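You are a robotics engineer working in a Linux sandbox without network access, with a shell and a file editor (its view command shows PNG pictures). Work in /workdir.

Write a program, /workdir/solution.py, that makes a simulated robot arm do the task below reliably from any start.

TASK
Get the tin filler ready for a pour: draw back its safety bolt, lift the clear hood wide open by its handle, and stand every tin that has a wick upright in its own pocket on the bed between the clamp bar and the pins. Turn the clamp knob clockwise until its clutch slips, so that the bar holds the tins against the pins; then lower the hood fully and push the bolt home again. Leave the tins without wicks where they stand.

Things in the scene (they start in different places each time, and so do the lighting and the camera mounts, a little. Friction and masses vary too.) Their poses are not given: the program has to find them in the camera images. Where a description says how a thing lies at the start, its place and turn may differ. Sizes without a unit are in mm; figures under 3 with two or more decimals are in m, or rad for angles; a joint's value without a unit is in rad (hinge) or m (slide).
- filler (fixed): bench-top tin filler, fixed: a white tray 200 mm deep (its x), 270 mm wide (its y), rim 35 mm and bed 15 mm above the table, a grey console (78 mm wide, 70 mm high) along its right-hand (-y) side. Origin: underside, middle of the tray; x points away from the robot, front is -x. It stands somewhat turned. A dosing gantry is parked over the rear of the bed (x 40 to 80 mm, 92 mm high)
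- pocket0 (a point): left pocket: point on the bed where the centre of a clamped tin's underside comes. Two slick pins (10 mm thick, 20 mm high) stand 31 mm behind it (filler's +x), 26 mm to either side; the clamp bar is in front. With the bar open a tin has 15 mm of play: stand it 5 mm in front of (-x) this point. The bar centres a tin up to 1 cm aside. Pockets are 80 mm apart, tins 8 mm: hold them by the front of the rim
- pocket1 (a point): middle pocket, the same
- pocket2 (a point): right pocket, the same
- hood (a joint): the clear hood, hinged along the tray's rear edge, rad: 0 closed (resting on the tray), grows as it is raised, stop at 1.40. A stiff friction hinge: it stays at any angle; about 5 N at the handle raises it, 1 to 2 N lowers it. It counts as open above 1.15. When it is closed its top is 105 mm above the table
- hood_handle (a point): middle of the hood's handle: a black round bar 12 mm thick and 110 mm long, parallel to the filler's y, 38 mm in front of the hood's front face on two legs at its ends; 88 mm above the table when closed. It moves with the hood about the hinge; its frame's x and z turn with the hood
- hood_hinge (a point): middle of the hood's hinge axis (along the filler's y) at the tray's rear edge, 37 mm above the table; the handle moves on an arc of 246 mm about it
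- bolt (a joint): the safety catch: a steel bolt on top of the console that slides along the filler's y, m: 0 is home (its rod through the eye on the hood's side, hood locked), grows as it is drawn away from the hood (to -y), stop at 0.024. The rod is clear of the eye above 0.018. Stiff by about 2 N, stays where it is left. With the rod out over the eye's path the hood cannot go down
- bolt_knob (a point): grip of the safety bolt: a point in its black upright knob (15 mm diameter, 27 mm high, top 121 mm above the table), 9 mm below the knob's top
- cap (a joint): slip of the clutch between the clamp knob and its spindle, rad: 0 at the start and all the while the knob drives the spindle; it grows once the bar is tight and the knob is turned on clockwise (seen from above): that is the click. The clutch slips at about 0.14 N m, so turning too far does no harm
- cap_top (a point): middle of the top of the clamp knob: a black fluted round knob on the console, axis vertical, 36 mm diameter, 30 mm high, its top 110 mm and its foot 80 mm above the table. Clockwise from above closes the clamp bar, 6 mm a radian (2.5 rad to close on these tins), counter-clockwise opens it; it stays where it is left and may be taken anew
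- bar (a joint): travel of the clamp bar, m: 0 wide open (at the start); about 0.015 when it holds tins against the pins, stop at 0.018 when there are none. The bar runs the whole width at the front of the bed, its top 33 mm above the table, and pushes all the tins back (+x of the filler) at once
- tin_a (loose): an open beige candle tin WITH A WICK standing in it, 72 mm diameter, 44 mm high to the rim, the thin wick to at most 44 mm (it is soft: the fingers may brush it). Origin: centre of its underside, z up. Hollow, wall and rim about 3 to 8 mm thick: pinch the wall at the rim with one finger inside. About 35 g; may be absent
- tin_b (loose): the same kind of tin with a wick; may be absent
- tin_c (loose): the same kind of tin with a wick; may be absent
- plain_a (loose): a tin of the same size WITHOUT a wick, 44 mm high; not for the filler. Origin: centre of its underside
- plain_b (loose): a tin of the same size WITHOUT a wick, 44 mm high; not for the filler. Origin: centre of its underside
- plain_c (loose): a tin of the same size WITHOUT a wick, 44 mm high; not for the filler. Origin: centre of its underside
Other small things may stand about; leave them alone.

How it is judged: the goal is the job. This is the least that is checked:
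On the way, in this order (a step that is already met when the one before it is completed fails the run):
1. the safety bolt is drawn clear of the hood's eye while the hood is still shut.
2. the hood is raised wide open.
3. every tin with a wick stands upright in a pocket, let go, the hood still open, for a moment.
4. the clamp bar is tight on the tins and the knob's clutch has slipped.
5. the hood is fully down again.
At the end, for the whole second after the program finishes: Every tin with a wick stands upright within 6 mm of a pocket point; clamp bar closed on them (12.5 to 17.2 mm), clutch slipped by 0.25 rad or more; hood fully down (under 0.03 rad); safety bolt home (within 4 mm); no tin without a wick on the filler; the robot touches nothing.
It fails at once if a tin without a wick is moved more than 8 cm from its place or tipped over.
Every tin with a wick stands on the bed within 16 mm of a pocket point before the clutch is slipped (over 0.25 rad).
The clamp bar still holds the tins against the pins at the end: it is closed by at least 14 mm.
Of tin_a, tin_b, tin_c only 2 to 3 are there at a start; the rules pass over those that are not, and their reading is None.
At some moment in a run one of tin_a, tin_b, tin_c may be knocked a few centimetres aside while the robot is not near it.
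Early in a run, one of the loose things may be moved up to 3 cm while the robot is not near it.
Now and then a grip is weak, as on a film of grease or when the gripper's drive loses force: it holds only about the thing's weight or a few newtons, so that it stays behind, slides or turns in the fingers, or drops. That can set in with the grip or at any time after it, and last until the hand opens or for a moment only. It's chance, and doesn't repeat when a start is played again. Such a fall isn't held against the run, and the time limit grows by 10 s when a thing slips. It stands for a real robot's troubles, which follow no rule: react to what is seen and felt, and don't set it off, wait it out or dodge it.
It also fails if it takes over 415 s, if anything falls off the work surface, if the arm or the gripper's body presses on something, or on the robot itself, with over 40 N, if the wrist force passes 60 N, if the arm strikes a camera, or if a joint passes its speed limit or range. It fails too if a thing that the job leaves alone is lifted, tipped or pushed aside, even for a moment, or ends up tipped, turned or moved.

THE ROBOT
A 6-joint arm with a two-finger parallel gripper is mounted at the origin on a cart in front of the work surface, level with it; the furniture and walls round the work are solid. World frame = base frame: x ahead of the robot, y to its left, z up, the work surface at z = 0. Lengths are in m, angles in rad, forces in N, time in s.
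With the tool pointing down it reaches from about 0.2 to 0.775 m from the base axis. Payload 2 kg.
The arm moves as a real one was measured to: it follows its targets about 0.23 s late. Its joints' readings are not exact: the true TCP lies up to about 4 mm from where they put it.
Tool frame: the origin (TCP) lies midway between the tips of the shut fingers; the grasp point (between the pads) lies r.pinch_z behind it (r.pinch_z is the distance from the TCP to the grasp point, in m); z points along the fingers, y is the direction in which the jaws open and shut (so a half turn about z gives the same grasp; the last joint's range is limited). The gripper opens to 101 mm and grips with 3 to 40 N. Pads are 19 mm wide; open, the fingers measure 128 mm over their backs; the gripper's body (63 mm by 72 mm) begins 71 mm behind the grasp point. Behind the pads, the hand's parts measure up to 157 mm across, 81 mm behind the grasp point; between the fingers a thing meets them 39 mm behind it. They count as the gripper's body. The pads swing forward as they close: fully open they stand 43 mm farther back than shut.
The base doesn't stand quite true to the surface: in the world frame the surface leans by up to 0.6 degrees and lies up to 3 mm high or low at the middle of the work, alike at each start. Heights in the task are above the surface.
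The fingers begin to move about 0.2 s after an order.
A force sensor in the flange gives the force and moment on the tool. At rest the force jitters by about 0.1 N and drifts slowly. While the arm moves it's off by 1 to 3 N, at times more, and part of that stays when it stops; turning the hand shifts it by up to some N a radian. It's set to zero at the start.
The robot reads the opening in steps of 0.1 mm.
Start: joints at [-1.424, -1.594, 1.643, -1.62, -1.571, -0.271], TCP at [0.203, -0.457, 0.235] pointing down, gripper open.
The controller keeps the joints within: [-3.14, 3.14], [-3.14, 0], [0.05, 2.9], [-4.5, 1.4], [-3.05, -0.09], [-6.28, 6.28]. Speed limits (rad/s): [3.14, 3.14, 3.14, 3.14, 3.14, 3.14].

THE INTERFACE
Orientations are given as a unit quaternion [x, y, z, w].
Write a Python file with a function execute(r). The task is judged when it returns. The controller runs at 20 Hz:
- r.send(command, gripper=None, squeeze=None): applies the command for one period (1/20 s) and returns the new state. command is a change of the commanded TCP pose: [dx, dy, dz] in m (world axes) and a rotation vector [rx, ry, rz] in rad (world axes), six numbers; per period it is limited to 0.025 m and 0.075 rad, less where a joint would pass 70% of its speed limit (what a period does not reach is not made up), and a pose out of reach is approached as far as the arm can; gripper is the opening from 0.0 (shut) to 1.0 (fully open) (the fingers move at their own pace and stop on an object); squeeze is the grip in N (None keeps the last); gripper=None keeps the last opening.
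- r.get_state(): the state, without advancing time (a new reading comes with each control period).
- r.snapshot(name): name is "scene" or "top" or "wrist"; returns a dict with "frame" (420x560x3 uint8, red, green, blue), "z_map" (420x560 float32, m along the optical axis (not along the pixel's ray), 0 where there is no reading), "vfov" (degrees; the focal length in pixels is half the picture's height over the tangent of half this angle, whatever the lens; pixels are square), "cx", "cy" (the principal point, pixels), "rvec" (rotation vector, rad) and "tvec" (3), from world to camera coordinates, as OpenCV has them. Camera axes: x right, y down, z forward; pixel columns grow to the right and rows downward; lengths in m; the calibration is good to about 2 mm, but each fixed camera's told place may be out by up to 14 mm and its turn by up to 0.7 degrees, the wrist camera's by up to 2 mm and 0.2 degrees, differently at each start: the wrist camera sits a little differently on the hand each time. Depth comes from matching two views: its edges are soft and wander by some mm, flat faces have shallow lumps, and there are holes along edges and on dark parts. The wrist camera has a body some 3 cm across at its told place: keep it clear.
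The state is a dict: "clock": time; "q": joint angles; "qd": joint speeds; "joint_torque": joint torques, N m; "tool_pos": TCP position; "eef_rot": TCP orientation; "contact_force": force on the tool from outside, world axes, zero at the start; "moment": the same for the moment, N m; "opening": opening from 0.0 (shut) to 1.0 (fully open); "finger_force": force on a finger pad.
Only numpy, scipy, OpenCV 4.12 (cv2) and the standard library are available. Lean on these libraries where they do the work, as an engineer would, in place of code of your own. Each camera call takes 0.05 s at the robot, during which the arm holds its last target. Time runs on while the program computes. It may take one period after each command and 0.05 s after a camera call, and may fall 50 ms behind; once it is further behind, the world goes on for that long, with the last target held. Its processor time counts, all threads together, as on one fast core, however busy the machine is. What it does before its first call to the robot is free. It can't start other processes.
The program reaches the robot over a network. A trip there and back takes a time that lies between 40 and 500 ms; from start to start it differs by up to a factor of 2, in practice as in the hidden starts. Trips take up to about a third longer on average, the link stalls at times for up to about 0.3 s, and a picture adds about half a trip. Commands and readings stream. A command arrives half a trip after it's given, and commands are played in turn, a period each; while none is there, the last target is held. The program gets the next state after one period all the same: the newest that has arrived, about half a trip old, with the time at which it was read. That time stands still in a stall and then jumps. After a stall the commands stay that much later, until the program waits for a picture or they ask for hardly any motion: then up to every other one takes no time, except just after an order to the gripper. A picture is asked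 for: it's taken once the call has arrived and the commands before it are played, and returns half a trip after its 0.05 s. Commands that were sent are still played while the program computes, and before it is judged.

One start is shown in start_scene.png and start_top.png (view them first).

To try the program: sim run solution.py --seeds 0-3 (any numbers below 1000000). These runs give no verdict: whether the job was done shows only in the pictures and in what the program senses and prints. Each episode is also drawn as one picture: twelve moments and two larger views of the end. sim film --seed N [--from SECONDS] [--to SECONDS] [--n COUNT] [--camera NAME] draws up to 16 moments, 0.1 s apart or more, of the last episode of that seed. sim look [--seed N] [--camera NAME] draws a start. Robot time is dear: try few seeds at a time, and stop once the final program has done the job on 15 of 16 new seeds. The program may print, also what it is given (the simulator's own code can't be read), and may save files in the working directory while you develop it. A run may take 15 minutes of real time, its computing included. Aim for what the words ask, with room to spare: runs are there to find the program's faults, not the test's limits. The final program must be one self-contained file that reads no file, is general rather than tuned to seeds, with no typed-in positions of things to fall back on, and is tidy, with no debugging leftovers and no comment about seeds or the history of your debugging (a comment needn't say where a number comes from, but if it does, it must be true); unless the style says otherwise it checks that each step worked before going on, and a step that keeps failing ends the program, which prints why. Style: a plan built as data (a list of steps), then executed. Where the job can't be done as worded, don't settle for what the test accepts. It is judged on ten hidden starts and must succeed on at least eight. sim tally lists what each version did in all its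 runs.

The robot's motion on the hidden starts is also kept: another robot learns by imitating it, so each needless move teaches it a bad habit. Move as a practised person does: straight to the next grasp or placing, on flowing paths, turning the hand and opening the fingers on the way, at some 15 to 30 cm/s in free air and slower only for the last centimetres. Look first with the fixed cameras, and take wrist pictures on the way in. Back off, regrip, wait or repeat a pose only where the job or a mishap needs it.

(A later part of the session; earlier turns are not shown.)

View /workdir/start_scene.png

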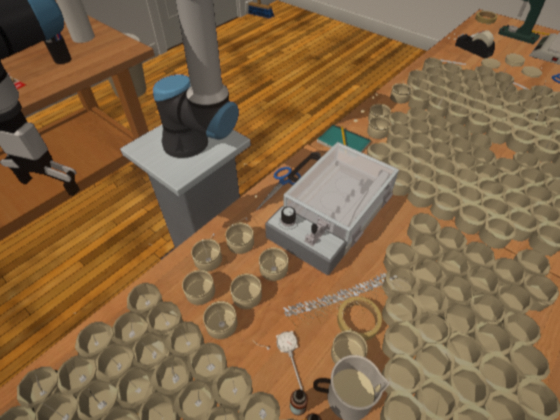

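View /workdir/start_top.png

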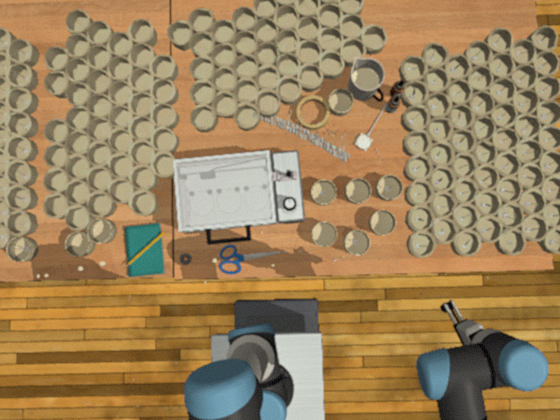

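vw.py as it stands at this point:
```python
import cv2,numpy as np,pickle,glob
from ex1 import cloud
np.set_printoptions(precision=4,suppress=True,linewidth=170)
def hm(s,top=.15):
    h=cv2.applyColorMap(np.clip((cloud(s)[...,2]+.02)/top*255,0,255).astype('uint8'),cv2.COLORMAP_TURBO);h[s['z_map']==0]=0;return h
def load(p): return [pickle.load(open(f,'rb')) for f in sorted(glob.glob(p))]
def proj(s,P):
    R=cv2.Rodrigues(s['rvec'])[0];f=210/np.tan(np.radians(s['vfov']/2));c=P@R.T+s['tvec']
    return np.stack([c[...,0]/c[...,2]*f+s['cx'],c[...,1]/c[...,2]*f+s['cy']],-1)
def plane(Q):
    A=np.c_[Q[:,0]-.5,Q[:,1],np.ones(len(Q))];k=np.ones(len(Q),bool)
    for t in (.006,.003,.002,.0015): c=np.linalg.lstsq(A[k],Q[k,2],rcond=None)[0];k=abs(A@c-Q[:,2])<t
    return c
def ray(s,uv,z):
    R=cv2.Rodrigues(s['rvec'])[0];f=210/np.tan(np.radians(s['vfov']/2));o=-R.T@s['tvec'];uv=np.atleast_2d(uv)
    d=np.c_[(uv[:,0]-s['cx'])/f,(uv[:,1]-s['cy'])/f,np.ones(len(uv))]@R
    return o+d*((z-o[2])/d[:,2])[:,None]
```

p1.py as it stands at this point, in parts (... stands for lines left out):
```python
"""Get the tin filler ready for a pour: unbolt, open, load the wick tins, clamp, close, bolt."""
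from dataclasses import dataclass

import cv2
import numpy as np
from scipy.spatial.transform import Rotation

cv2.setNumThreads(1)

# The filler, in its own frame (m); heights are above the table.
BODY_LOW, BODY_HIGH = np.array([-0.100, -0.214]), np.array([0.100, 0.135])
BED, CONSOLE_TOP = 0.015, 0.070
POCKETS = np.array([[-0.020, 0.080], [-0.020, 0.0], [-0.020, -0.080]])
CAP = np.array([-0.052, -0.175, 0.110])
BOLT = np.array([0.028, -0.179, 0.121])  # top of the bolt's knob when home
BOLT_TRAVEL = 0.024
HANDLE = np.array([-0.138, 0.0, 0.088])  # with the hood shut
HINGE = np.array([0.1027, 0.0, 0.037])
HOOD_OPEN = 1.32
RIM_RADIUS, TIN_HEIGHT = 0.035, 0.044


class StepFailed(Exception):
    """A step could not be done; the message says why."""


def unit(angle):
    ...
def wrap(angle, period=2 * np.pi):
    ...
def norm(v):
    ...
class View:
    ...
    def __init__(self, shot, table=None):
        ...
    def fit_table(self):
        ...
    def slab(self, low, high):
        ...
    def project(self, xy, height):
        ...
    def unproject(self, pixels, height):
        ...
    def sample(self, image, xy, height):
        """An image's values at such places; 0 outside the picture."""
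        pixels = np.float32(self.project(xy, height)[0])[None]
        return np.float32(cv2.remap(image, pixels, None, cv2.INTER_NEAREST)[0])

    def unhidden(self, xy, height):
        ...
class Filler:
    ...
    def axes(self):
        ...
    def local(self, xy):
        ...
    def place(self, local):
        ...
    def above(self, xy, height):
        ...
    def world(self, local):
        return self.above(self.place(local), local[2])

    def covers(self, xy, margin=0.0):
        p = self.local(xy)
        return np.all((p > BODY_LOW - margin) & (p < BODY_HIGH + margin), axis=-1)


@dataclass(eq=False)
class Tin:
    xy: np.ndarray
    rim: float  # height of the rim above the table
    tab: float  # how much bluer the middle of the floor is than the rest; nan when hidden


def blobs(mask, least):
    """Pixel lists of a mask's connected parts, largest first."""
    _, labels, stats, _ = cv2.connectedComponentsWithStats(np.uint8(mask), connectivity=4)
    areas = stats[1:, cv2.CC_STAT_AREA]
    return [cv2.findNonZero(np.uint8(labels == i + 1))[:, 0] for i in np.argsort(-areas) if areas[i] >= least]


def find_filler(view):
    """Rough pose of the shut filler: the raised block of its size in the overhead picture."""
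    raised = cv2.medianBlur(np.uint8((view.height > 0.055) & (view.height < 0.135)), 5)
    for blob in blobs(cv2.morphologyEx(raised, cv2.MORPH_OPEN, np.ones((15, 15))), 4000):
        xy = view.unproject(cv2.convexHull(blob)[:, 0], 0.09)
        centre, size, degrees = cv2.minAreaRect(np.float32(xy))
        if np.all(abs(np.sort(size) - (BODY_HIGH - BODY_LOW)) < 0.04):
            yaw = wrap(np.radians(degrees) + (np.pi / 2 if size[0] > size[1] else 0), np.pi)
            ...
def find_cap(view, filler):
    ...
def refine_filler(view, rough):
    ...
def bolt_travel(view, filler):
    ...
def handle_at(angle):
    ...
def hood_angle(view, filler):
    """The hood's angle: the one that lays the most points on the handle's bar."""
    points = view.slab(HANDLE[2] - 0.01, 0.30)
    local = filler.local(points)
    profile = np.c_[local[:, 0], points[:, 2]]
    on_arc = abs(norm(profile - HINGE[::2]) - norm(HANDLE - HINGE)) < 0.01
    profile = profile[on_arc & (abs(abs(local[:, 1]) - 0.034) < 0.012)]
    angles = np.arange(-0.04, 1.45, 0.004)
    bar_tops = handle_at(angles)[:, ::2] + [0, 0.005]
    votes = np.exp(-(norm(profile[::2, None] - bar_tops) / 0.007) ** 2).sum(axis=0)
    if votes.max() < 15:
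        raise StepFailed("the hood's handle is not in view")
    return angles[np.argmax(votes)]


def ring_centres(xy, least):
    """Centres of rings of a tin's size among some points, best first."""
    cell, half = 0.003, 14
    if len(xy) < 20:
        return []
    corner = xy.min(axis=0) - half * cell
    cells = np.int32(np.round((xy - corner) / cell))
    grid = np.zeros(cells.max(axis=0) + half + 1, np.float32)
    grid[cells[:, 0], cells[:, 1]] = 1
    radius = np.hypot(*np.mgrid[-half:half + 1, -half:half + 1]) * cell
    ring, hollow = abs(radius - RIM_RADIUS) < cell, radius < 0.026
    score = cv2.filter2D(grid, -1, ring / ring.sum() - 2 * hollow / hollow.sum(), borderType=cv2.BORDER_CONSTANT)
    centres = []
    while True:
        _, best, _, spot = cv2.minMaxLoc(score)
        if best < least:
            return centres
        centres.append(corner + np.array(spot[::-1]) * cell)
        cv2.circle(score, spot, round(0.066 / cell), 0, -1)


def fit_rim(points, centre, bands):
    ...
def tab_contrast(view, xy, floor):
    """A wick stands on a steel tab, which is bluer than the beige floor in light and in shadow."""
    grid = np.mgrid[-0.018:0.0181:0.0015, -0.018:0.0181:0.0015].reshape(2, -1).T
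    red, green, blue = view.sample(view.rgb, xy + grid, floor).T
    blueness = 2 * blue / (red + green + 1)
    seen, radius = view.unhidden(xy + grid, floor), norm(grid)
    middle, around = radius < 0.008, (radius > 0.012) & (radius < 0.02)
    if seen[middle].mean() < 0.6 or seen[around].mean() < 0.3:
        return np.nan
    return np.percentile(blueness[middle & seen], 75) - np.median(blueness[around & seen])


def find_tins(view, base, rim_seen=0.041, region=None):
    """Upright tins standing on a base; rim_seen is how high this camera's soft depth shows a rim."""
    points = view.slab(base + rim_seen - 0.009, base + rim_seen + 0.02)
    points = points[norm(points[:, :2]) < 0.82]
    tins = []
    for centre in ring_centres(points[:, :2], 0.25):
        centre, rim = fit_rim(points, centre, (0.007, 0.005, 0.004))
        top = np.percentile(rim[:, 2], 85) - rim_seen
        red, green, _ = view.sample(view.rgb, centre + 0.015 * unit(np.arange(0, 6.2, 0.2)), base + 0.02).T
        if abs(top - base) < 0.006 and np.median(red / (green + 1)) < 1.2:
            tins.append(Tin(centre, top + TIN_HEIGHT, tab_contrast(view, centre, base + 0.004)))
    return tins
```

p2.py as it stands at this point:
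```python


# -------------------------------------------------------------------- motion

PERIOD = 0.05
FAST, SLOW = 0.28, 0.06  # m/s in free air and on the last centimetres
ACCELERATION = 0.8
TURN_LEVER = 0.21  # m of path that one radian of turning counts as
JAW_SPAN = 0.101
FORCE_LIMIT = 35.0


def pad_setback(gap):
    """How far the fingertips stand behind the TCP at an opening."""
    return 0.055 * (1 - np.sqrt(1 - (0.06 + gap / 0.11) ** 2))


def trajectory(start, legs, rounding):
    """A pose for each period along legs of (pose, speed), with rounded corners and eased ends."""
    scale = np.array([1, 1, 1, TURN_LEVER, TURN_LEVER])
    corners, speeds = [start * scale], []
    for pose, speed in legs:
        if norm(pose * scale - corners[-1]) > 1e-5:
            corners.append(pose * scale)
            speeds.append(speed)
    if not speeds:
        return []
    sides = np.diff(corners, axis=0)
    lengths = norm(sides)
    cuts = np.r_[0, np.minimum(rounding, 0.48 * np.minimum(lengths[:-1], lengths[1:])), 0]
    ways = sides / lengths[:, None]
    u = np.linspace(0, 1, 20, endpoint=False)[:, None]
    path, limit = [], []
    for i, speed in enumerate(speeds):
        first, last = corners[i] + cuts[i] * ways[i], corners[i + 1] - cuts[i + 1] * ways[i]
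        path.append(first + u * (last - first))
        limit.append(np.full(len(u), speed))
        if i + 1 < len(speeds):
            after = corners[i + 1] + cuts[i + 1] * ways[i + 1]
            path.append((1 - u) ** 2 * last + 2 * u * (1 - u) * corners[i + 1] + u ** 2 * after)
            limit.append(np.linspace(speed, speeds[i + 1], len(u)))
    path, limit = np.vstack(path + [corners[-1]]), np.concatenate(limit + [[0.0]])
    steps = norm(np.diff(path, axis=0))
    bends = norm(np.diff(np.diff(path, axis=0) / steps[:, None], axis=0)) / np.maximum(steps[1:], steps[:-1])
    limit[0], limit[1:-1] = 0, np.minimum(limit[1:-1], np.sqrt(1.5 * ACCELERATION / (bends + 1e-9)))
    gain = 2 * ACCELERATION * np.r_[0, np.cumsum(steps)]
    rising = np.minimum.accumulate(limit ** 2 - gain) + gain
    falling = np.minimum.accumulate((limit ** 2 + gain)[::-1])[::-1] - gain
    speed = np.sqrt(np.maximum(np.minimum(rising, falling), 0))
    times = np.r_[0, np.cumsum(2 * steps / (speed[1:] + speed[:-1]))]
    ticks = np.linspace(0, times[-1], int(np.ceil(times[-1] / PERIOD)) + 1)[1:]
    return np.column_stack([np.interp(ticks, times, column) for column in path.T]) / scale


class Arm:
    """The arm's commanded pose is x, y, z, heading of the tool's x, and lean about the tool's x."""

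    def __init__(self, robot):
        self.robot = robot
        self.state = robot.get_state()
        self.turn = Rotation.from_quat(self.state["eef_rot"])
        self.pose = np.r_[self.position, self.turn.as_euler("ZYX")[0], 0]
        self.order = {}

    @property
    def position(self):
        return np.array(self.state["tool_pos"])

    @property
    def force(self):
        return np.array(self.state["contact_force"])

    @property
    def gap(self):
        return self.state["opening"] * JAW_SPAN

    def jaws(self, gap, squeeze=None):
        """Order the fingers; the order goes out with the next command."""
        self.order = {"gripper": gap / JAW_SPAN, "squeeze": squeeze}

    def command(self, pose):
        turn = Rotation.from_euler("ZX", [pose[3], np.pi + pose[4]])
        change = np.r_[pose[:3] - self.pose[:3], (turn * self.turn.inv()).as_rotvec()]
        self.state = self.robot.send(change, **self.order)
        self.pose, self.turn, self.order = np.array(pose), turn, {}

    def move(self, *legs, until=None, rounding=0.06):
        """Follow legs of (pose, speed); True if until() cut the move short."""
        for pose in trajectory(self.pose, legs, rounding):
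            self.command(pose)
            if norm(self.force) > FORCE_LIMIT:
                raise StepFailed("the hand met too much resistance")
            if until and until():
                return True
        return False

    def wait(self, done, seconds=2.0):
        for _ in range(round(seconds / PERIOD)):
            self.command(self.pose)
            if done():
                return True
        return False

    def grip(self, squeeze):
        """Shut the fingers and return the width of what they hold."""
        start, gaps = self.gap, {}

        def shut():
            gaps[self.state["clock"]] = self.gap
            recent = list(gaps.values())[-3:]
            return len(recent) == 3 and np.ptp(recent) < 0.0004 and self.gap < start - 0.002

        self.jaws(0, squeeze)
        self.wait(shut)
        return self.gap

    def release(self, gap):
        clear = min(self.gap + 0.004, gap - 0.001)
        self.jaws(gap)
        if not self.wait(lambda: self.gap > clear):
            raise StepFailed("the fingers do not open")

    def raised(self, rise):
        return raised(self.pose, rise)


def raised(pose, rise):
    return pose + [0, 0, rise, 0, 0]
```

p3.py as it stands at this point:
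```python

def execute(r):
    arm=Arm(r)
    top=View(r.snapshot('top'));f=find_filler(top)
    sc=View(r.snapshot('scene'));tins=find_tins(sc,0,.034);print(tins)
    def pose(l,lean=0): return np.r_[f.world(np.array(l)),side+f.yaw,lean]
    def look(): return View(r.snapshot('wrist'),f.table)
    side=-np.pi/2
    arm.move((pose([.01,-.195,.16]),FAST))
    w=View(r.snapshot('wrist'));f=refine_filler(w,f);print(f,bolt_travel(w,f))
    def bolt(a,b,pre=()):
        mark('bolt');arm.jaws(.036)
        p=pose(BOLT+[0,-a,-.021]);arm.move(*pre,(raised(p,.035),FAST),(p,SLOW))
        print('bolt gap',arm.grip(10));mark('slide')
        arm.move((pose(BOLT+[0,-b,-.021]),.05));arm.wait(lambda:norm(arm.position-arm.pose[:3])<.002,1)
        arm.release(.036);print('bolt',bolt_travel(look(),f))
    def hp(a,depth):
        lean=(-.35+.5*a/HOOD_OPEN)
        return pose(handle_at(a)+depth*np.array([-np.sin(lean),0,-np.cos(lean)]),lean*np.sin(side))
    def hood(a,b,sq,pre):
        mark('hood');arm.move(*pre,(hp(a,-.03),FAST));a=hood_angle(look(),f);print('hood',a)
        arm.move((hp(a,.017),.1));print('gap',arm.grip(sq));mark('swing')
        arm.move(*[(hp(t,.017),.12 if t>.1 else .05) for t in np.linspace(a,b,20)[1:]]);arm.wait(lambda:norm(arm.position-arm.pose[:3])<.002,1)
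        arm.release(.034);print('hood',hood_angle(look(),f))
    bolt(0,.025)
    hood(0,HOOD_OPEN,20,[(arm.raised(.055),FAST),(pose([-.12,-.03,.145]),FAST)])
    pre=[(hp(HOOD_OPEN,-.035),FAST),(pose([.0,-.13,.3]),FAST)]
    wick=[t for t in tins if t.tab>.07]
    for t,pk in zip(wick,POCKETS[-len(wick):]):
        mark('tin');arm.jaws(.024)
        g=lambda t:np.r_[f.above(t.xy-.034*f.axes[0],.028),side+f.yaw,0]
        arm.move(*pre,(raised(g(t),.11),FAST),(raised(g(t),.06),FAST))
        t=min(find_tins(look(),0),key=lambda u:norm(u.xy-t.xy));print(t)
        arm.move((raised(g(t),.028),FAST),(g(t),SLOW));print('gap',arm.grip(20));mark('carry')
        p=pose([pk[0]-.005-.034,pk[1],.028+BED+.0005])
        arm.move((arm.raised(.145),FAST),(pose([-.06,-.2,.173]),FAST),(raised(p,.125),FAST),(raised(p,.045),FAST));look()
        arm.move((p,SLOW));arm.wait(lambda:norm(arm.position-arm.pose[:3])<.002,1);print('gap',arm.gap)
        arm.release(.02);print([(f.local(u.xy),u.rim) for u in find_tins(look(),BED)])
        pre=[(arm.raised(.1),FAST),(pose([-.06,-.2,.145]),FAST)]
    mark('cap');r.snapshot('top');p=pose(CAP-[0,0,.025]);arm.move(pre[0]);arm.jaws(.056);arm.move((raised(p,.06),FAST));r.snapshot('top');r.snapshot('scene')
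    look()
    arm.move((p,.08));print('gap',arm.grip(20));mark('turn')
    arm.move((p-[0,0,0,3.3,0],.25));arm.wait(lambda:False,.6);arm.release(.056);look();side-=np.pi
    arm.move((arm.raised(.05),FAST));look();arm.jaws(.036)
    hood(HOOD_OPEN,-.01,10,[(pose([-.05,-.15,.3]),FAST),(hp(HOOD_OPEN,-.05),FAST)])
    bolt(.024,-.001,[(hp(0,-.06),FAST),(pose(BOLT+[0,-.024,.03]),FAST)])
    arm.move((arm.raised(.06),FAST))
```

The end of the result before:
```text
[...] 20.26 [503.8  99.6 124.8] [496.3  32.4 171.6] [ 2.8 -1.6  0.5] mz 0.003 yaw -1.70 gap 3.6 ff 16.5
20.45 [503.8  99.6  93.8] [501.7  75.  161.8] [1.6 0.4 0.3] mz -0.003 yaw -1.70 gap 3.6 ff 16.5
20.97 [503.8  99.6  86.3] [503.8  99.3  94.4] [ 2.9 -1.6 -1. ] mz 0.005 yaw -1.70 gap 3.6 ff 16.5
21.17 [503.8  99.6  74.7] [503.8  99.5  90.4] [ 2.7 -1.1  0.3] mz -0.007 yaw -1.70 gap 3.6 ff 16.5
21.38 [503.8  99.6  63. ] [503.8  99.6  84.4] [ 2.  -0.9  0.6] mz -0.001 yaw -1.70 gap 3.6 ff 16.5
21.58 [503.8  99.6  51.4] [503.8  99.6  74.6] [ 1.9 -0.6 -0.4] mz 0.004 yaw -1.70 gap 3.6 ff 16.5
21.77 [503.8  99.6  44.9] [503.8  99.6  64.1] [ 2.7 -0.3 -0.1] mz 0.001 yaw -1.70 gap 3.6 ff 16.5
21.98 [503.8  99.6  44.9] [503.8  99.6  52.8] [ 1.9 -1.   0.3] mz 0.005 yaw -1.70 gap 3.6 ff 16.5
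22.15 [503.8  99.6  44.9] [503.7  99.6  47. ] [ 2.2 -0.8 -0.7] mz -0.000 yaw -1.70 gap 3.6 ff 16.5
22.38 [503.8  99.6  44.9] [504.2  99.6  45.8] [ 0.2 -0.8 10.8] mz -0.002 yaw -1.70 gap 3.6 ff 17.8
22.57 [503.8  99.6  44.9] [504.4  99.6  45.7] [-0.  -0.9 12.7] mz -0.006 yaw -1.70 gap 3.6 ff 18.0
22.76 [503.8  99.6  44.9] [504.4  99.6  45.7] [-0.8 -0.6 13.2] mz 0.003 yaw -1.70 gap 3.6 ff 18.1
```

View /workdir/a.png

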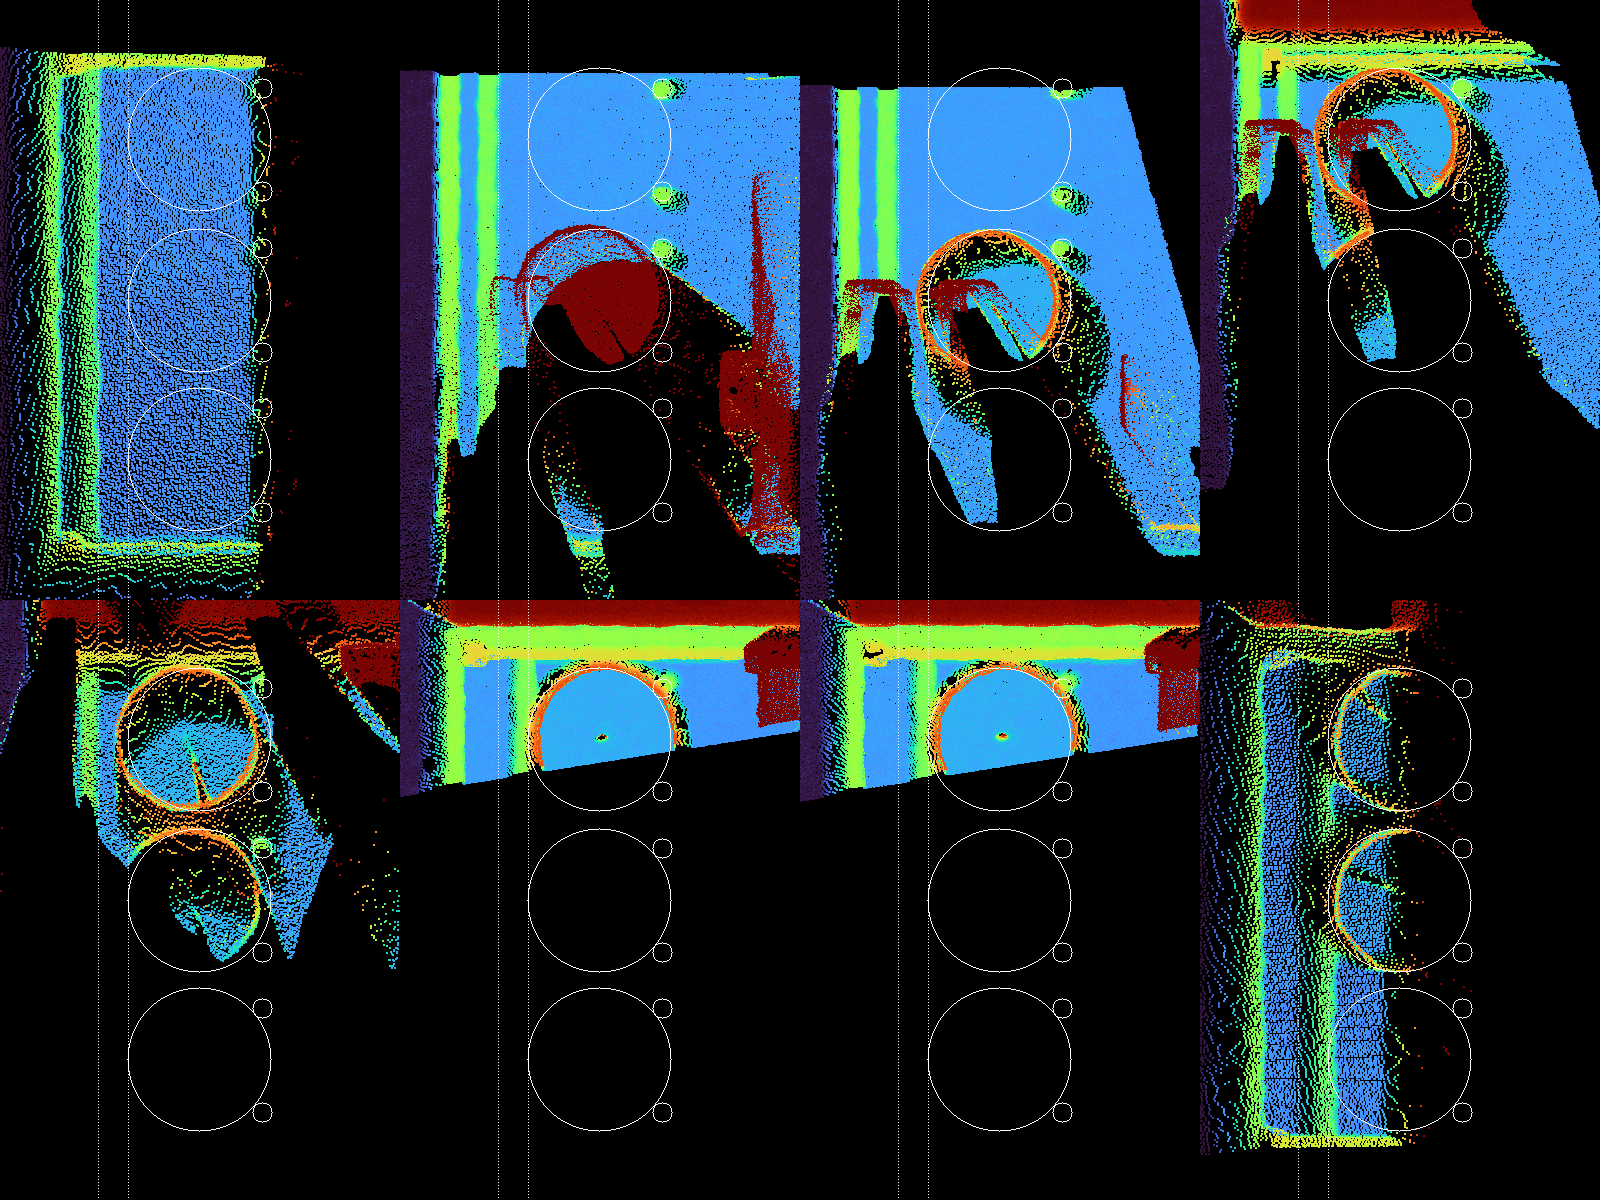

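```bash
cd /workdir; python3 - <<'E'
s=open('p1.py').read()
a=s.index('@dataclass(eq=False)');b=s.index('def blobs')
s=s[:a]+'''@dataclass(eq=False)
class Tin:
    foot: np.ndarray  # centre of the underside: x, y, height
    axis: np.ndarray  # from the foot to the mouth
    wick: bool = False

    @property
    def xy(self):
        return (self.foot + self.axis * TIN_HEIGHT / 2)[:2]

    @property
    def tilt(self):
        return np.arccos(np.clip(self.axis[2], -1, 1))


'''+s[b:]
s=s.replace("HOOD_OPEN = 1.32\n","HOOD_OPEN = 1.33\nBAR_FROM_RIM = 0.020  # from the middle of the tray's front rim to the middle of the open bar\n")
s=s.replace("RIM_RADIUS, TIN_HEIGHT = 0.035, 0.044","\nRIM_RADIUS, TIN_HEIGHT, TIN_FLOOR = 0.035, 0.044, 0.002\nWICK_CONTRAST = 0.07\nUP = np.array([0.0, 0.0, 1.0])")
s=s.replace("abs(abs(local[:, 1]) - 0.034) < 0.012","abs(abs(local[:, 1]) - 0.043) < 0.005").replace("profile[::2, None]","profile[:, None]")
s=s.replace('''        pixels = np.float32(self.project(xy, height)[0])[None]
        return np.float32(cv2.remap(image, pixels, None, cv2.INTER_NEAREST)[0])''','''        pixels = np.float32(self.project(xy, height)[0])[None]
        return np.float32(cv2.remap(image, pixels, None, cv2.INTER_NEAREST)[0])''')
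a=s.index('def ring_centres')
s=s[:a]+'''def bar_travel(view, filler):
    """How far the clamp bar has closed, from its distance to the tray's front rim."""
    local = filler.local(view.slab(0.0295, 0.038))
    x = local[abs(local[:, 1] + 0.108) < 0.008, 0]
    rim, bar = x[abs(x + 0.096) < 0.01], x[abs(x + 0.066) < 0.017]
    if min(len(rim), len(bar)) < 20:
        raise StepFailed("the clamp bar is not in view")
    return np.median(bar) - np.median(rim) - BAR_FROM_RIM


'''+s[a:]
s=s.replace("blueness[middle & seen], 75","blueness[middle & seen], 85").replace("seen[middle].mean() < 0.6 or seen[around].mean() < 0.3:\n        return np.nan","seen[middle].mean() < 0.3 or seen[around].mean() < 0.2:\n        return 0.0")
a=s.index('def find_tins(')
s=s[:a]+'''def find_rims(view, base, rim_seen):
    """Centres of the tins standing on a base, and of the taller stock tins around them.

    rim_seen is how high this camera's soft depth shows the rim of a tin.
    """
    points = view.slab(base + rim_seen - 0.009, base + rim_seen + 0.02)
    points = points[norm(points[:, :2]) < 0.82]
    tins, stock = [], []
    for centre in ring_centres(points[:, :2], 0.25):
        centre, rim = fit_rim(points, centre, (0.007, 0.005, 0.004))
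        red, green, _ = view.sample(view.rgb, centre + 0.015 * unit(np.arange(0, 6.2, 0.2)), base + 0.02).T
        if len(rim) > 20 and np.median(red / (green + 1)) < 1.2:
            too_high = np.percentile(rim[:, 2], 85) - rim_seen - base
            (tins if abs(too_high) < 0.006 else stock).append(centre)
    return tins, stock


def survey_tins(scene, top):
    """The tins on the table as the fixed cameras show them; either may see a wick."""
    centres = np.reshape(find_rims(scene, 0, 0.034)[0], (-1, 2))
    if not len(centres):
        return []
    rims = (centres[:, None] + RIM_RADIUS * unit(np.arange(0, 6.2, 0.4))).reshape(-1, 2)
    shifts = np.mgrid[-0.04:0.041:0.004, -0.04:0.041:0.004].T
    fits = [np.clip(top.sample(top.height, (row[:, None] + rims).reshape(-1, 2), 0.03), 0, 0.018)
            .reshape(len(row), -1).mean(axis=1) for row in shifts]
    shift = shifts.reshape(-1, 2)[np.argmax(fits)]
    return [Tin(np.r_[xy, 0], UP, max(tab_contrast(scene, xy, 0.004), tab_contrast(top, xy + shift, 0.004))
                > WICK_CONTRAST) for xy in centres]


def beige_points(view, near, reach):
    """Points of a tin's colour around a place."""
    xy, height = view.points[::3, ::3, :2], view.height[::3, ::3]
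    red, green, blue = np.float32(cv2.blur(view.rgb, (3, 3))[::3, ::3]).transpose(2, 0, 1)
    beige = (red < 1.2 * green) & (blue < 0.465 * (red + green)) & (green > 45)
    keep = beige & (height > -0.005) & (norm(xy - near) < reach)
    return np.float64(np.c_[xy[keep], height[keep]])


def off_surface(points, foot, axis):
    """Signed distance of points from the nearer of a tin's wall and floor."""
    offsets = points - foot
    along = offsets @ axis
    outside = np.sqrt(np.maximum((offsets ** 2).sum(axis=1) - along ** 2, 0)) - RIM_RADIUS
    wall = np.copysign(np.hypot(outside, along - np.clip(along, 0, TIN_HEIGHT - 0.002)), outside)
    floor = np.copysign(np.hypot(along - TIN_FLOOR, np.maximum(outside, 0)), along - TIN_FLOOR)
    return np.where(abs(wall) < abs(floor), wall, floor)


def fit_tin(view, guess):
    """Full pose of a tin near a guess, from a wrist picture; None if there is none."""
    points = beige_points(view, guess.xy, 0.055)
    points = points[abs(off_surface(points, guess.foot, guess.axis)) < 0.015]
    if len(points) < 80:
        return None
    points = points[::len(points) // 400 + 1]
    across = null_space(guess.axis[None])

    def pose(change):
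        axis = guess.axis + across @ change[3:] / RIM_RADIUS
        axis /= norm(axis)
        return guess.foot + change[:3] + (guess.axis - axis) * TIN_HEIGHT / 2, axis

    change = np.zeros(5)
    for scale in (0.003, 0.0008):
        fit = least_squares(lambda c: off_surface(points, *pose(c)), change, loss="cauchy",
                            f_scale=scale, x_scale=0.005, ftol=1e-3, max_nfev=12)
        change = fit.x
    if np.mean(abs(fit.fun) < 0.002) < 0.55:
        return None
    foot, axis = pose(change)
    tab = foot + 0.004 * axis
    return Tin(foot, axis, tab_contrast(view, tab[:2], tab[2]) > WICK_CONTRAST)
'''
s=s.replace("from scipy.spatial","from scipy.linalg import null_space\nfrom scipy.optimize import least_squares\nfrom scipy.spatial")
open('p1.py','w').write(s)

s=open('p2.py').read()
s=s.replace("[1, 1, 1, TURN_LEVER, TURN_LEVER]","[1, 1, 1, TURN_LEVER, TURN_LEVER, TURN_LEVER]")
s=s.replace('''"""The arm's commanded pose is x, y, z, heading of the tool's x, and lean about the tool's x."""''','''"""Streams poses to the robot and keeps its newest state."""''')
s=s.replace('as_euler("ZYX")[0], 0]','as_euler("ZYX")[0], 0, 0]').replace('Rotation.from_euler("ZX", [pose[3], np.pi + pose[4]])','orientation(pose)')
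a=s.index('    def grip(')
s=s[:a]+'''    def arrive(self, within=0.002):
        """Wait for the lagging arm to catch up with its commands."""
        self.wait(lambda: norm(self.position - self.pose[:3]) < within, 1.5)

    def grip(self, squeeze):
        """Shut the fingers as the hand arrives and return the width of what they hold."""
        self.arrive(0.008)
        self.free_force = self.force
        self.jaws(0, squeeze)
        self.wait(lambda: self.state["finger_force"] > squeeze / 2 or self.gap < 0.001, 1.5)
        return self.gap

    def release(self, gap):
        clear = min(self.gap + 0.004, gap - 0.001)
        self.jaws(gap)
        if not self.wait(lambda: self.gap > clear, 3.0):
            raise StepFailed("the fingers do not open")
'''
s=s.replace("        self.order = {}\n\n    @prop","        self.order = {}\n        self.free_force = self.force\n\n    @prop")
s=s.replace('''    @property
    def gap''','''    @property
    def load(self):
        """The force on the hand, less what the sensor read before the last grip."""
        return self.force - self.free_force

    @property
    def gap''')
s=s.replace("def trajectory",'''def orientation(pose):
    """A pose is x, y, z, the heading of the tool's x, and a level rotation vector that tilts the hand."""
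    return Rotation.from_rotvec([pose[4], pose[5], 0]) * Rotation.from_euler("ZX", [pose[3], np.pi])


def backed(pose, distance):
    """The pose drawn back along the fingers."""
    return np.r_[pose[:3] - distance * orientation(pose).apply(UP), pose[3:]]


def at_least(pose, z):
    return np.r_[pose[:2], max(pose[2], z), pose[3:]]


def trajectory''')
open('p2.py','w').write(s)
E
cat > p3.py <<'E'


# ------------------------------------------------------------------- the job

CLEAR_HEIGHT = 0.140  # above both knobs and the shut hood
BOLT_GAP, HANDLE_GAP, RIM_GAP, CAP_GAP = 0.034, 0.034, 0.022, 0.056
RIM_GRIP = np.array([0.034, 0.028])  # the TCP from a tin's foot: outward, upward
HANDLE_DEPTH = 0.017  # of the bar behind the fingertips
CLAMP_TURN = 3.9  # rad: closes the bar and slips the clutch well
ATTEMPTS = 5


class Job:
    """What is known about the scene, and the steps that the plan is made of."""

    def __init__(self, robot):
        self.robot, self.arm = robot, Arm(robot)
        top = View(robot.snapshot("top"))
        self.filler = find_filler(top)
        tins = survey_tins(View(robot.snapshot("scene")), top)
        self.waiting = [tin for tin in tins if tin.wick]
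        self.plain = [tin.xy for tin in tins if not tin.wick]
        if not self.waiting:
            raise StepFailed("no tin with a wick is in view")
        self.filled = set()
        self.hood = self.bolt = self.cap_turned = 0.0
        self.side = -np.pi / 2  # the hand's heading to the filler: jaws along its x, camera beside the hood

    def look(self):
        return View(self.robot.snapshot("wrist"), self.filler.table)

    def pose(self, local, turn=0.0, lean=0.0):
        """The hand at a point of the filler, leaning about the filler's y."""
        filler = self.filler
        return np.r_[filler.world(local), filler.yaw + self.side + turn, lean * filler.axes[1]]

    def route(self, goal, clear=CLEAR_HEIGHT, leave=0.04):
        """Legs that lift the hand off, pass the knobs and the open hood, and come down on a goal."""
        start, end = at_least(backed(self.arm.pose, leave), clear), at_least(goal, clear)
        corners = [start, end, goal]
        line = np.linspace(start, end, 40)
        by_hood = line[np.all(self.filler.local(line) > [-0.025, -0.205], axis=1)]
        if self.hood > 1.0 and 0 < len(by_hood) < len(line):
            if max(start[2], end[2]) < 0.27:
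                corner = by_hood[len(by_hood) // 2]
                corners.insert(1, np.r_[self.filler.place([-0.04, -0.22]), corner[2:]])
            else:
                corners.insert(1, at_least(by_hood[-1 if start[2] > end[2] else 0], 0.29))
        return [(corner, FAST) for corner in corners]

    def recover(self):
        """After a failed attempt: take the strain off the hand."""
        self.arm.wait(lambda: norm(self.arm.state["qd"]) < 0.02 or norm(self.arm.load) > 20, 1.0)
        if norm(self.arm.load) > 20:
            for pose in trajectory(self.arm.pose, [(np.r_[self.arm.position, self.arm.pose[3:]], FAST)], 0):
                self.arm.command(pose)
            self.arm.release(max(RIM_GAP, self.arm.gap + 0.015))

    # The bolt

    def locate_filler(self):
        self.arm.move((self.pose([0.01, -0.195, 0.16]), FAST))
        self.filler = refine_filler(View(self.robot.snapshot("wrist")), self.filler)

    def slide_bolt(self, travel):
        arm = self.arm
        grasp, end = (self.pose(BOLT - [0, t, 0.021]) for t in (self.bolt, travel + np.sign(travel - self.bolt) * 0.001))
        arm.jaws(BOLT_GAP)
        if norm(arm.pose[:3] - grasp[:3]) < 0.03:
            arm.move((grasp, SLOW))
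        else:
            leave = 0.04 if arm.pose[2] < CLEAR_HEIGHT else 0
            arm.move(*self.route(backed(grasp, 0.03), leave=leave), (grasp, SLOW))
        if arm.grip(10) > 0.01:
            arm.move((end, 0.05))
            arm.arrive(0.003)
        arm.release(BOLT_GAP)
        self.bolt = bolt_travel(self.look(), self.filler)
        if abs(self.bolt - travel) > 0.003:
            raise StepFailed(f"the bolt stands at {self.bolt * 1000:.0f} mm")

    # The hood

    def handle_pose(self, angle, depth=HANDLE_DEPTH):
        """The hand on the handle; it turns with the hood as far as the arm's reach allows."""
        return backed(self.pose(handle_at(angle), lean=-0.4 + 0.55 * angle / HOOD_OPEN), -depth)

    def follow_arc(self, target):
        """Swing the gripped handle to an angle, giving way across the arc. Stops if the bar gets out."""
        arm, hinge = self.arm, self.filler.world(HINGE)
        axis = np.r_[self.filler.axes[1], 0]
        angles = np.linspace(self.hood, target, 24)[1:]
        legs = [(self.handle_pose(a), np.interp(abs(a - target), [0.03, 0.2], [0.04, 0.13])) for a in angles]
        path = np.vstack([arm.pose, trajectory(arm.pose, legs, 0.06)])
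        give = np.zeros(3)
        for pose in path:
            nominal = path[np.argmin(norm(path[:, :3] + give - arm.position))]
            along = np.cross(axis, backed(nominal, HANDLE_DEPTH)[:3] - hinge)
            along /= norm(along)
            wanted = arm.position - nominal[:3] + arm.load * 3e-5
            give += 0.3 * (wanted - along * (wanted @ along) - give)
            give = np.clip(give, -0.008, 0.008)
            arm.command(np.r_[pose[:3] + give, pose[3:]])
            if arm.gap < 0.006 or norm(arm.load) > FORCE_LIMIT:
                return False
        return True

    def seat_hood(self):
        """Creep down until the hood is felt to rest on the tray."""
        arm = self.arm
        for _ in range(60):
            if arm.load[2] > 6 or arm.gap < 0.006:
                return
            lower = np.clip(arm.pose[2] - (arm.position[2] - 0.002), 0, 0.0005)
            arm.command(arm.pose - np.r_[0.2 * lower * self.filler.axes[0], lower, 0, 0, 0])

    def swing_hood(self, target):
        arm = self.arm
        if norm(arm.pose[:3] - self.handle_pose(self.hood)[:3]) > 0.12:
            arm.jaws(HANDLE_GAP) if arm.gap < CAP_GAP - 0.01 else None
            legs = self.route(self.handle_pose(self.hood, -0.03))
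            arm.move(*legs, (self.handle_pose(self.hood), 0.08),
                     until=lambda: arm.pose[2] > CLEAR_HEIGHT and arm.jaws(HANDLE_GAP))
        else:
            arm.move((self.handle_pose(self.hood, -0.03), 0.15), (self.handle_pose(self.hood), SLOW))
        if arm.grip(12 if target else 8) > 0.006 and self.follow_arc(target):
            arm.arrive(0.006) if target else self.seat_hood()
        arm.release(HANDLE_GAP)
        self.hood = hood_angle(self.look(), self.filler)
        if abs(self.hood - target) > (0.09 if target else 0.018):
            raise StepFailed(f"the hood stands at {self.hood:.2f} rad")

    # The tins

    def rim_pose(self, tin, others):
        """The grasp nearest to the front of the rim that leaves the outer finger room."""
        turns = np.radians(np.arange(-100, 101, 10))
        outward = -unit(self.filler.yaw + turns)
        room = np.full(len(turns), 0.012)
        for other in others:
            if norm(other - tin.xy) > 0.05:
                room = np.minimum(room, norm(tin.xy + 0.052 * outward - other) - 0.049)
        if not self.filler.covers(tin.xy):
            room[self.filler.covers(tin.xy + 0.075 * outward, 0.025)] -= 0.02
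        best = np.argmax(room - 0.004 * abs(turns))
        tilt = Rotation.align_vectors([tin.axis], [UP])[0] if tin.tilt > 0.1 else Rotation.identity()
        point = tin.foot + tilt.apply(np.r_[RIM_GRIP[0] * outward[best], RIM_GRIP[1]])
        return np.r_[self.filler.above(point, point[2]), self.filler.yaw + self.side + turns[best], tilt.as_rotvec()[:2]]

    def pick_tin(self):
        """Grip the next waiting tin by its rim."""
        arm, expected = self.arm, self.waiting[0]
        others = self.plain + [tin.xy for tin in self.waiting[1:]]
        arm.jaws(RIM_GAP)
        hover = backed(self.rim_pose(expected, others), 0.06)
        arm.move(*(self.route(hover) if norm(hover[:2] - arm.pose[:2]) > 0.03 else [(hover, FAST)]))
        view = self.look()
        standing, stock = find_rims(view, 0, 0.041)
        guesses = [Tin(np.r_[xy, 0], UP) for xy in standing if tab_contrast(view, xy, 0.004) > WICK_CONTRAST]
        guesses.sort(key=lambda guess: norm(guess.xy - expected.xy))
        tin = fit_tin(view, guesses[0]) if guesses else None
        if tin is None:
            raise StepFailed("the tin is not where it was")
        self.waiting[0] = tin
        grasp = self.rim_pose(tin, standing + stock)
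        arm.move((backed(grasp, 0.028), FAST), (grasp, SLOW))
        if not 0.0015 < arm.grip(20) < 0.012:
            arm.release(RIM_GAP)
            raise StepFailed("the fingers missed the rim")

    def held_tin(self):
        """Where the tin in the hand should be."""
        point = self.arm.pose[:3] + orientation(self.arm.pose).apply([0, -RIM_GRIP[0], RIM_GRIP[1]])
        return Tin(np.r_[point[:2], point[2] - self.filler.above(point, 0)[2]], UP)

    def seated(self, view, pocket):
        spot = self.filler.place(POCKETS[pocket] - [0.005, 0])
        tin = fit_tin(view, Tin(np.r_[spot, BED], UP))
        return tin is not None and norm(tin.xy - spot) < 0.009 and tin.tilt < 0.1 and abs(tin.foot[2] - BED) < 0.005

    def load_tin(self, pocket):
        arm = self.arm
        self.pick_tin()
        spot = POCKETS[pocket] - [0.005, 0]
        place = self.pose([spot[0] - RIM_GRIP[0], spot[1], BED + RIM_GRIP[1]])
        if arm.move(*self.route(backed(place, 0.05), CLEAR_HEIGHT + RIM_GRIP[1]), until=lambda: arm.gap < 0.001):
            self.look(), self.robot.snapshot("scene")
            raise StepFailed("the tin slipped out of the fingers")
        view = self.look()
        guess = self.held_tin()
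        lag = view.eye - arm.pose[:3] - orientation(arm.pose).apply(WRIST_CAMERA)
        tin = fit_tin(view, Tin(guess.foot + lag, UP))
        if tin is None:
            raise StepFailed("the tin has turned in the fingers")
        print("   held", (tin.foot - lag - guess.foot) * 1e3, tin.tilt)
        arm.move((backed(place, 0.02), 0.15), (place, SLOW))
        arm.arrive(0.004)
        arm.release(RIM_GAP)
        if not self.seated(self.look(), pocket):
            raise StepFailed("the tin does not stand in its pocket")
        self.waiting.pop(0)
        self.filled.add(pocket)

    # The clamp

    def cap_pose(self, turned):
        return self.pose(CAP - [0, 0, 0.025], turn=(CLAMP_TURN - np.pi) / 2 - turned)

    def check_bed(self):
        arm = self.arm
        arm.move(*self.route(backed(self.cap_pose(0), 0.06)), until=lambda: arm.pose[2] > 0.09 and arm.jaws(CAP_GAP))
        view = self.look()
        for pocket in sorted(self.filled)[-2:]:
            if not self.seated(view, pocket):
                print("NOT SEATED", pocket)

    def tighten_clamp(self):
        arm = self.arm
        arm.move((backed(self.cap_pose(self.cap_turned), 0.02), 0.15), (self.cap_pose(self.cap_turned), SLOW))
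        if arm.grip(20) > 0.03:
            arm.move((self.cap_pose(CLAMP_TURN), FAST))
            arm.wait(lambda: abs(arm.state["qd"][5]) < 0.3)
        torque = arm.state["moment"][2]
        arm.release(CAP_GAP)
        view = self.look()
        pointer = find_cap(view, self.filler)[1]
        self.cap_turned = (self.filler.yaw - pointer + 0.5) % (2 * np.pi) - 0.5
        print("   clamp", self.cap_turned, torque - arm.state["moment"][2], bar_travel(view, self.filler))
        self.filler.xy = self.filler.xy + find_cap(view, self.filler)[0] - self.filler.place(CAP)
        self.side -= np.pi

    def withdraw(self):
        self.arm.move((backed(self.arm.pose, 0.06), FAST))
        self.arm.arrive(0.01)


def make_plan(job):
    """The steps in order: what each is called, what does it, and with what."""
    pockets = range(len(POCKETS))[-len(job.waiting):]
    return [
        ("locate the filler", job.locate_filler),
        ("draw the bolt", job.slide_bolt, BOLT_TRAVEL),
        ("raise the hood", job.swing_hood, HOOD_OPEN),
        *[(f"load pocket {pocket}", job.load_tin, pocket) for pocket in pockets],
        ("check the bed", job.check_bed),
        ("tighten the clamp", job.tighten_clamp),
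        ("lower the hood", job.swing_hood, 0.0),
        ("push the bolt home", job.slide_bolt, 0.0),
        ("withdraw", job.withdraw),
    ]


def run_step(job, name, action, *arguments):
    for _ in range(ATTEMPTS):
        try:
            return action(*arguments)
        except StepFailed as failure:
            print(f"{name}: {failure}")
            job.recover()
    raise StepFailed(f"could not {name} in {ATTEMPTS} attempts")


def execute(r):
    try:
        job = Job(r)
        for step in make_plan(job):
            run_step(job, *step)
        print("the filler is ready")
    except StepFailed as failure:
        print(f"stopped: {failure}")
E
sed -i 's/^JAW_SPAN = 0.101/JAW_SPAN = 0.101\nWRIST_CAMERA = np.array([0.0908, 0.025, -0.1739])  # in the tool frame/' p2.py
cat >> dev.py <<'E'
def _wrap(name,fmt):
    f=globals()[name]
    def g(*a,**k):
        o=f(*a,**k);_L.setdefault('txt',[]).append(f'{len(_L["shots"])-1} {name} {fmt(o)}');return o
    globals()[name]=g
for _n in('bolt_travel','hood_angle','bar_travel'):_wrap(_n,lambda o:round(float(o),4))
_wrap('fit_tin',lambda o:o and (o.foot,round(o.tilt,3),o.wick));_wrap('survey_tins',lambda o:[(t.xy.round(3),t.wick) for t in o])
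_rs=run_step
def run_step(job,name,*a): mark(name);return _rs(job,name,*a)
E
cat > sm.py <<'E'
from vw import *
import sys
for n in sys.argv[1:]:
    d=pickle.load(open(f'data/r_{n}.pkl','rb'));M=d['marks']+[('end',len(d['log']),0)];print('==',n)
    print(' | '.join('%d %s t%.0f F%.0f'%(k,a[0].split()[0],d['log'][a[1]][1]['clock'],max(np.linalg.norm(s['contact_force']) for c,s in d['log'][a[1]:b[1]])) for k,(a,b) in enumerate(zip(M,M[1:])) if b[1]>a[1]))
    print('\n'.join(d['txt']))
E
cat > go.sh <<'E'
cat p1.py p2.py p3.py > solution.py; cat solution.py dev.py $2 > run.py; sim run run.py --seeds $1 | grep -v drawn | sed 's/peaks (.*limit)//' | tee out.txt
E
sh go.sh 1-4; python3 sm.py $(grep -o 'r_[0-9]*\.pkl' out.txt | tr -dc '0-9\n')
```

```text
seed 1: ran (56.2 s)
  : {'wrist_N': 25.33, 'joint_speed': 0.42}
  printed:
       held [-1.3923  0.276  -0.4049] 0.011758865465350272
       held [ 0.0074 -0.7797 -0.2111] 0.016715103159794725
       clamp 3.7585014893028497 0.1350647071505828 0.014243526427255949
    the filler is ready
    data/r_87040.pkl
seed 2: ran (56.39 s)
  : {'wrist_N': 33.48, 'joint_speed': 0.42}
  printed:
       held [-2.6896 -0.2674 -1.3866] 0.017054509990591746
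       held [-2.0891  2.8648 -0.974 ] 0.011469884700495857
       clamp 3.7614590863023167 0.15659347025695497 0.013424513151901341
    lower the hood: the hand met too much resistance
    the filler is ready
    data/r_45529.pkl
seed 3: ran (64.33 s, 0.06 s of it while the program computed)
  : {'wrist_N': 32.01, 'joint_speed': 0.42}
  printed:
       held [-2.4492 -0.2328 -0.5622] 0.007947444571882576
       held [-3.013  -0.4492 -0.9418] 0.023943105702641063
       held [-2.5627 -1.2673 -0.7661] 0.019428618519794955
       clamp 3.7805833937616784 0.1232015725498004 0.014098560252220001
    the filler is ready
    data/r_40928.pkl
seed 4: ran (81.9 s)
  : {'wrist_N': 38.65, 'joint_speed': 0.42}
  printed:
    raise the hood: the hood stands at 0.48 rad
       held [-1.7111  0.5409 -0.4634] 0.01443707905200153
    load pocket 1: the tin slipped out of the fingers
       held [-1.5386 -2.6224 -0.2243] 0.01778888566110604
       held [-1.6563  1.1078 -0.3568] 0.015000920785938553
       clamp 3.777374079798154 0.14150136937253716 0.013898805096828993
    lower the hood: the hand met too much resistance
    the filler is ready
    data/r_96564.pkl
4 run
== 87040
0 locate t1 F3 | 1 draw t3 F24 | 2 raise t7 F27 | 3 load t15 F11 | 4 load t24 F7 | 5 check t33 F2 | 6 tighten t35 F30 | 7 lower t41 F24 | 8 push t49 F9 | 9 withdraw t54 F8
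1 survey_tins [(array([ 0.4  , -0.221]), False), (array([ 0.501, -0.239]), True), (array([ 0.595, -0.167]), False), (array([ 0.554, -0.33 ]), True), (array([ 0.375, -0.296]), False), (array([0.467, 0.467]), False), (array([0.431, 0.528]), False)]
3 bolt_travel 0.0256
4 hood_angle 1.328
5 fit_tin (array([ 0.4991, -0.2384, -0.0004]), 0.007, True)
6 fit_tin (array([0.5349, 0.1242, 0.0861]), 0.012, True)
7 fit_tin (array([0.5346, 0.126 , 0.0146]), 0.013, True)
8 fit_tin (array([ 0.552 , -0.3302, -0.0008]), 0.009, True)
9 fit_tin (array([0.5424, 0.0432, 0.0865]), 0.017, True)
10 fit_tin (array([0.5413, 0.0455, 0.0147]), 0.014, True)
11 fit_tin (array([0.5341, 0.1253, 0.015 ]), 0.033, True)
11 fit_tin (array([0.5414, 0.0449, 0.0147]), 0.018, True)
12 bar_travel 0.0142
13 hood_angle -0.0
14 bolt_travel -0.0007
== 45529
0 locate t1 F3 | 1 draw t3 F4 | 2 raise t7 F30 | 3 load t14 F10 | 4 load t23 F5 | 5 check t31 F2 | 6 tighten t33 F17 | 7 lower t39 F39 | 8 push t49 F15 | 9 withdraw t54 F4
1 survey_tins [(array([ 0.553, -0.339]), False), (array([ 0.537, -0.258]), False), (array([ 0.56 , -0.171]), False), (array([ 0.385, -0.252]), True), (array([ 0.43 , -0.168]), True), (array([0.458, 0.476]), False), (array([0.415, 0.537]), False)]
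3 bolt_travel 0.0263
4 hood_angle 1.32
5 fit_tin (array([ 0.391 , -0.263 , -0.0003]), 0.005, True)
6 fit_tin (array([0.5241, 0.0946, 0.0858]), 0.017, True)
7 fit_tin (array([0.5248, 0.0965, 0.0144]), 0.015, True)
8 fit_tin (array([ 0.4354, -0.1784, -0.0006]), 0.004, True)
9 fit_tin (array([0.5156, 0.0184, 0.0854]), 0.011, True)
10 fit_tin (array([0.5161, 0.0203, 0.0143]), 0.009, True)
11 fit_tin (array([0.5243, 0.0935, 0.0152]), 0.054, True)
11 fit_tin (array([0.5167, 0.0193, 0.0148]), 0.004, True)
12 bar_travel 0.0134
13 hood_angle -0.0
14 bolt_travel -0.0011
== 40928
0 locate t1 F4 | 1 draw t3 F5 | 2 raise t7 F26 | 3 load t14 F5 | 4 load t24 F4 | 5 load t33 F4 | 6 check t41 F4 | 7 tighten t42 F12 | 8 lower t48 F22 | 9 push t57 F11 | 10 withdraw t62 F3
1 survey_tins [(array([ 0.617, -0.332]), True), (array([ 0.435, -0.36 ]), False), (array([ 0.54 , -0.266]), False), (array([ 0.551, -0.18 ]), True), (array([ 0.423, -0.182]), True), (array([ 0.374, -0.286]), False), (array([0.461, 0.467]), False), (array([0.423, 0.53 ]), False)]
3 bolt_travel 0.0249
4 hood_angle 1.324
5 fit_tin (array([ 0.6193, -0.3358, -0.0016]), 0.008, True)
6 fit_tin (array([0.5205, 0.1664, 0.0862]), 0.008, True)
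7 fit_tin (array([0.5195, 0.1686, 0.0146]), 0.013, True)
8 fit_tin (array([ 0.5527, -0.1824, -0.001 ]), 0.011, True)
9 fit_tin (array([0.5195, 0.0861, 0.086 ]), 0.024, True)
10 fit_tin (array([0.519 , 0.0882, 0.0146]), 0.016, True)
11 fit_tin (array([ 0.426 , -0.1838,  0.0001]), 0.017, True)
12 fit_tin (array([0.518 , 0.0053, 0.086 ]), 0.019, True)
13 fit_tin (array([0.5187, 0.0077, 0.0146]), 0.013, True)
14 fit_tin (array([0.52  , 0.0858, 0.016 ]), 0.062, True)
14 fit_tin (array([0.5193, 0.0072, 0.0149]), 0.013, True)
15 bar_travel 0.0141
16 hood_angle -0.0
17 bolt_travel -0.0007
== 96564
0 locate t1 F4 | 1 draw t4 F6 | 2 raise t8 F39 | 3 load t19 F5 | 4 load t29 F5 | 5 load t45 F5 | 6 check t55 F3 | 7 tighten t57 F7 | 8 lower t63 F41 | 9 push t74 F11 | 10 withdraw t79 F5
1 survey_tins [(array([ 0.427, -0.178]), False), (array([ 0.545, -0.268]), True), (array([ 0.584, -0.355]), False), (array([ 0.438, -0.269]), False), (array([ 0.535, -0.176]), True), (array([ 0.378, -0.353]), True), (array([0.449, 0.467]), False)]
3 bolt_travel 0.0258
4 hood_angle 0.476
5 hood_angle 1.324
6 fit_tin (array([ 0.5564, -0.268 , -0.0008]), 0.002, True)
7 fit_tin (array([0.5549, 0.185 , 0.0862]), 0.014, True)
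8 fit_tin (array([0.5548, 0.1869, 0.0142]), 0.013, True)
9 fit_tin (array([ 0.547 , -0.1759, -0.0007]), 0.011, True)
12 fit_tin (array([ 0.5458, -0.1739, -0.0008]), 0.004, True)
13 fit_tin (array([0.546 , 0.1022, 0.0868]), 0.018, True)
14 fit_tin (array([0.5451, 0.1049, 0.0143]), 0.015, True)
15 fit_tin (array([ 0.3792, -0.337 ,  0.0003]), 0.01, True)
16 fit_tin (array([0.536 , 0.0264, 0.0863]), 0.015, True)
17 fit_tin (array([0.536 , 0.0285, 0.0145]), 0.007, True)
18 fit_tin (array([0.5447, 0.1033, 0.0154]), 0.055, True)
18 fit_tin (array([0.5365, 0.0278, 0.0147]), 0.013, True)
19 bar_travel 0.0139
20 hood_angle -0.0
21 bolt_travel -0.0008
```

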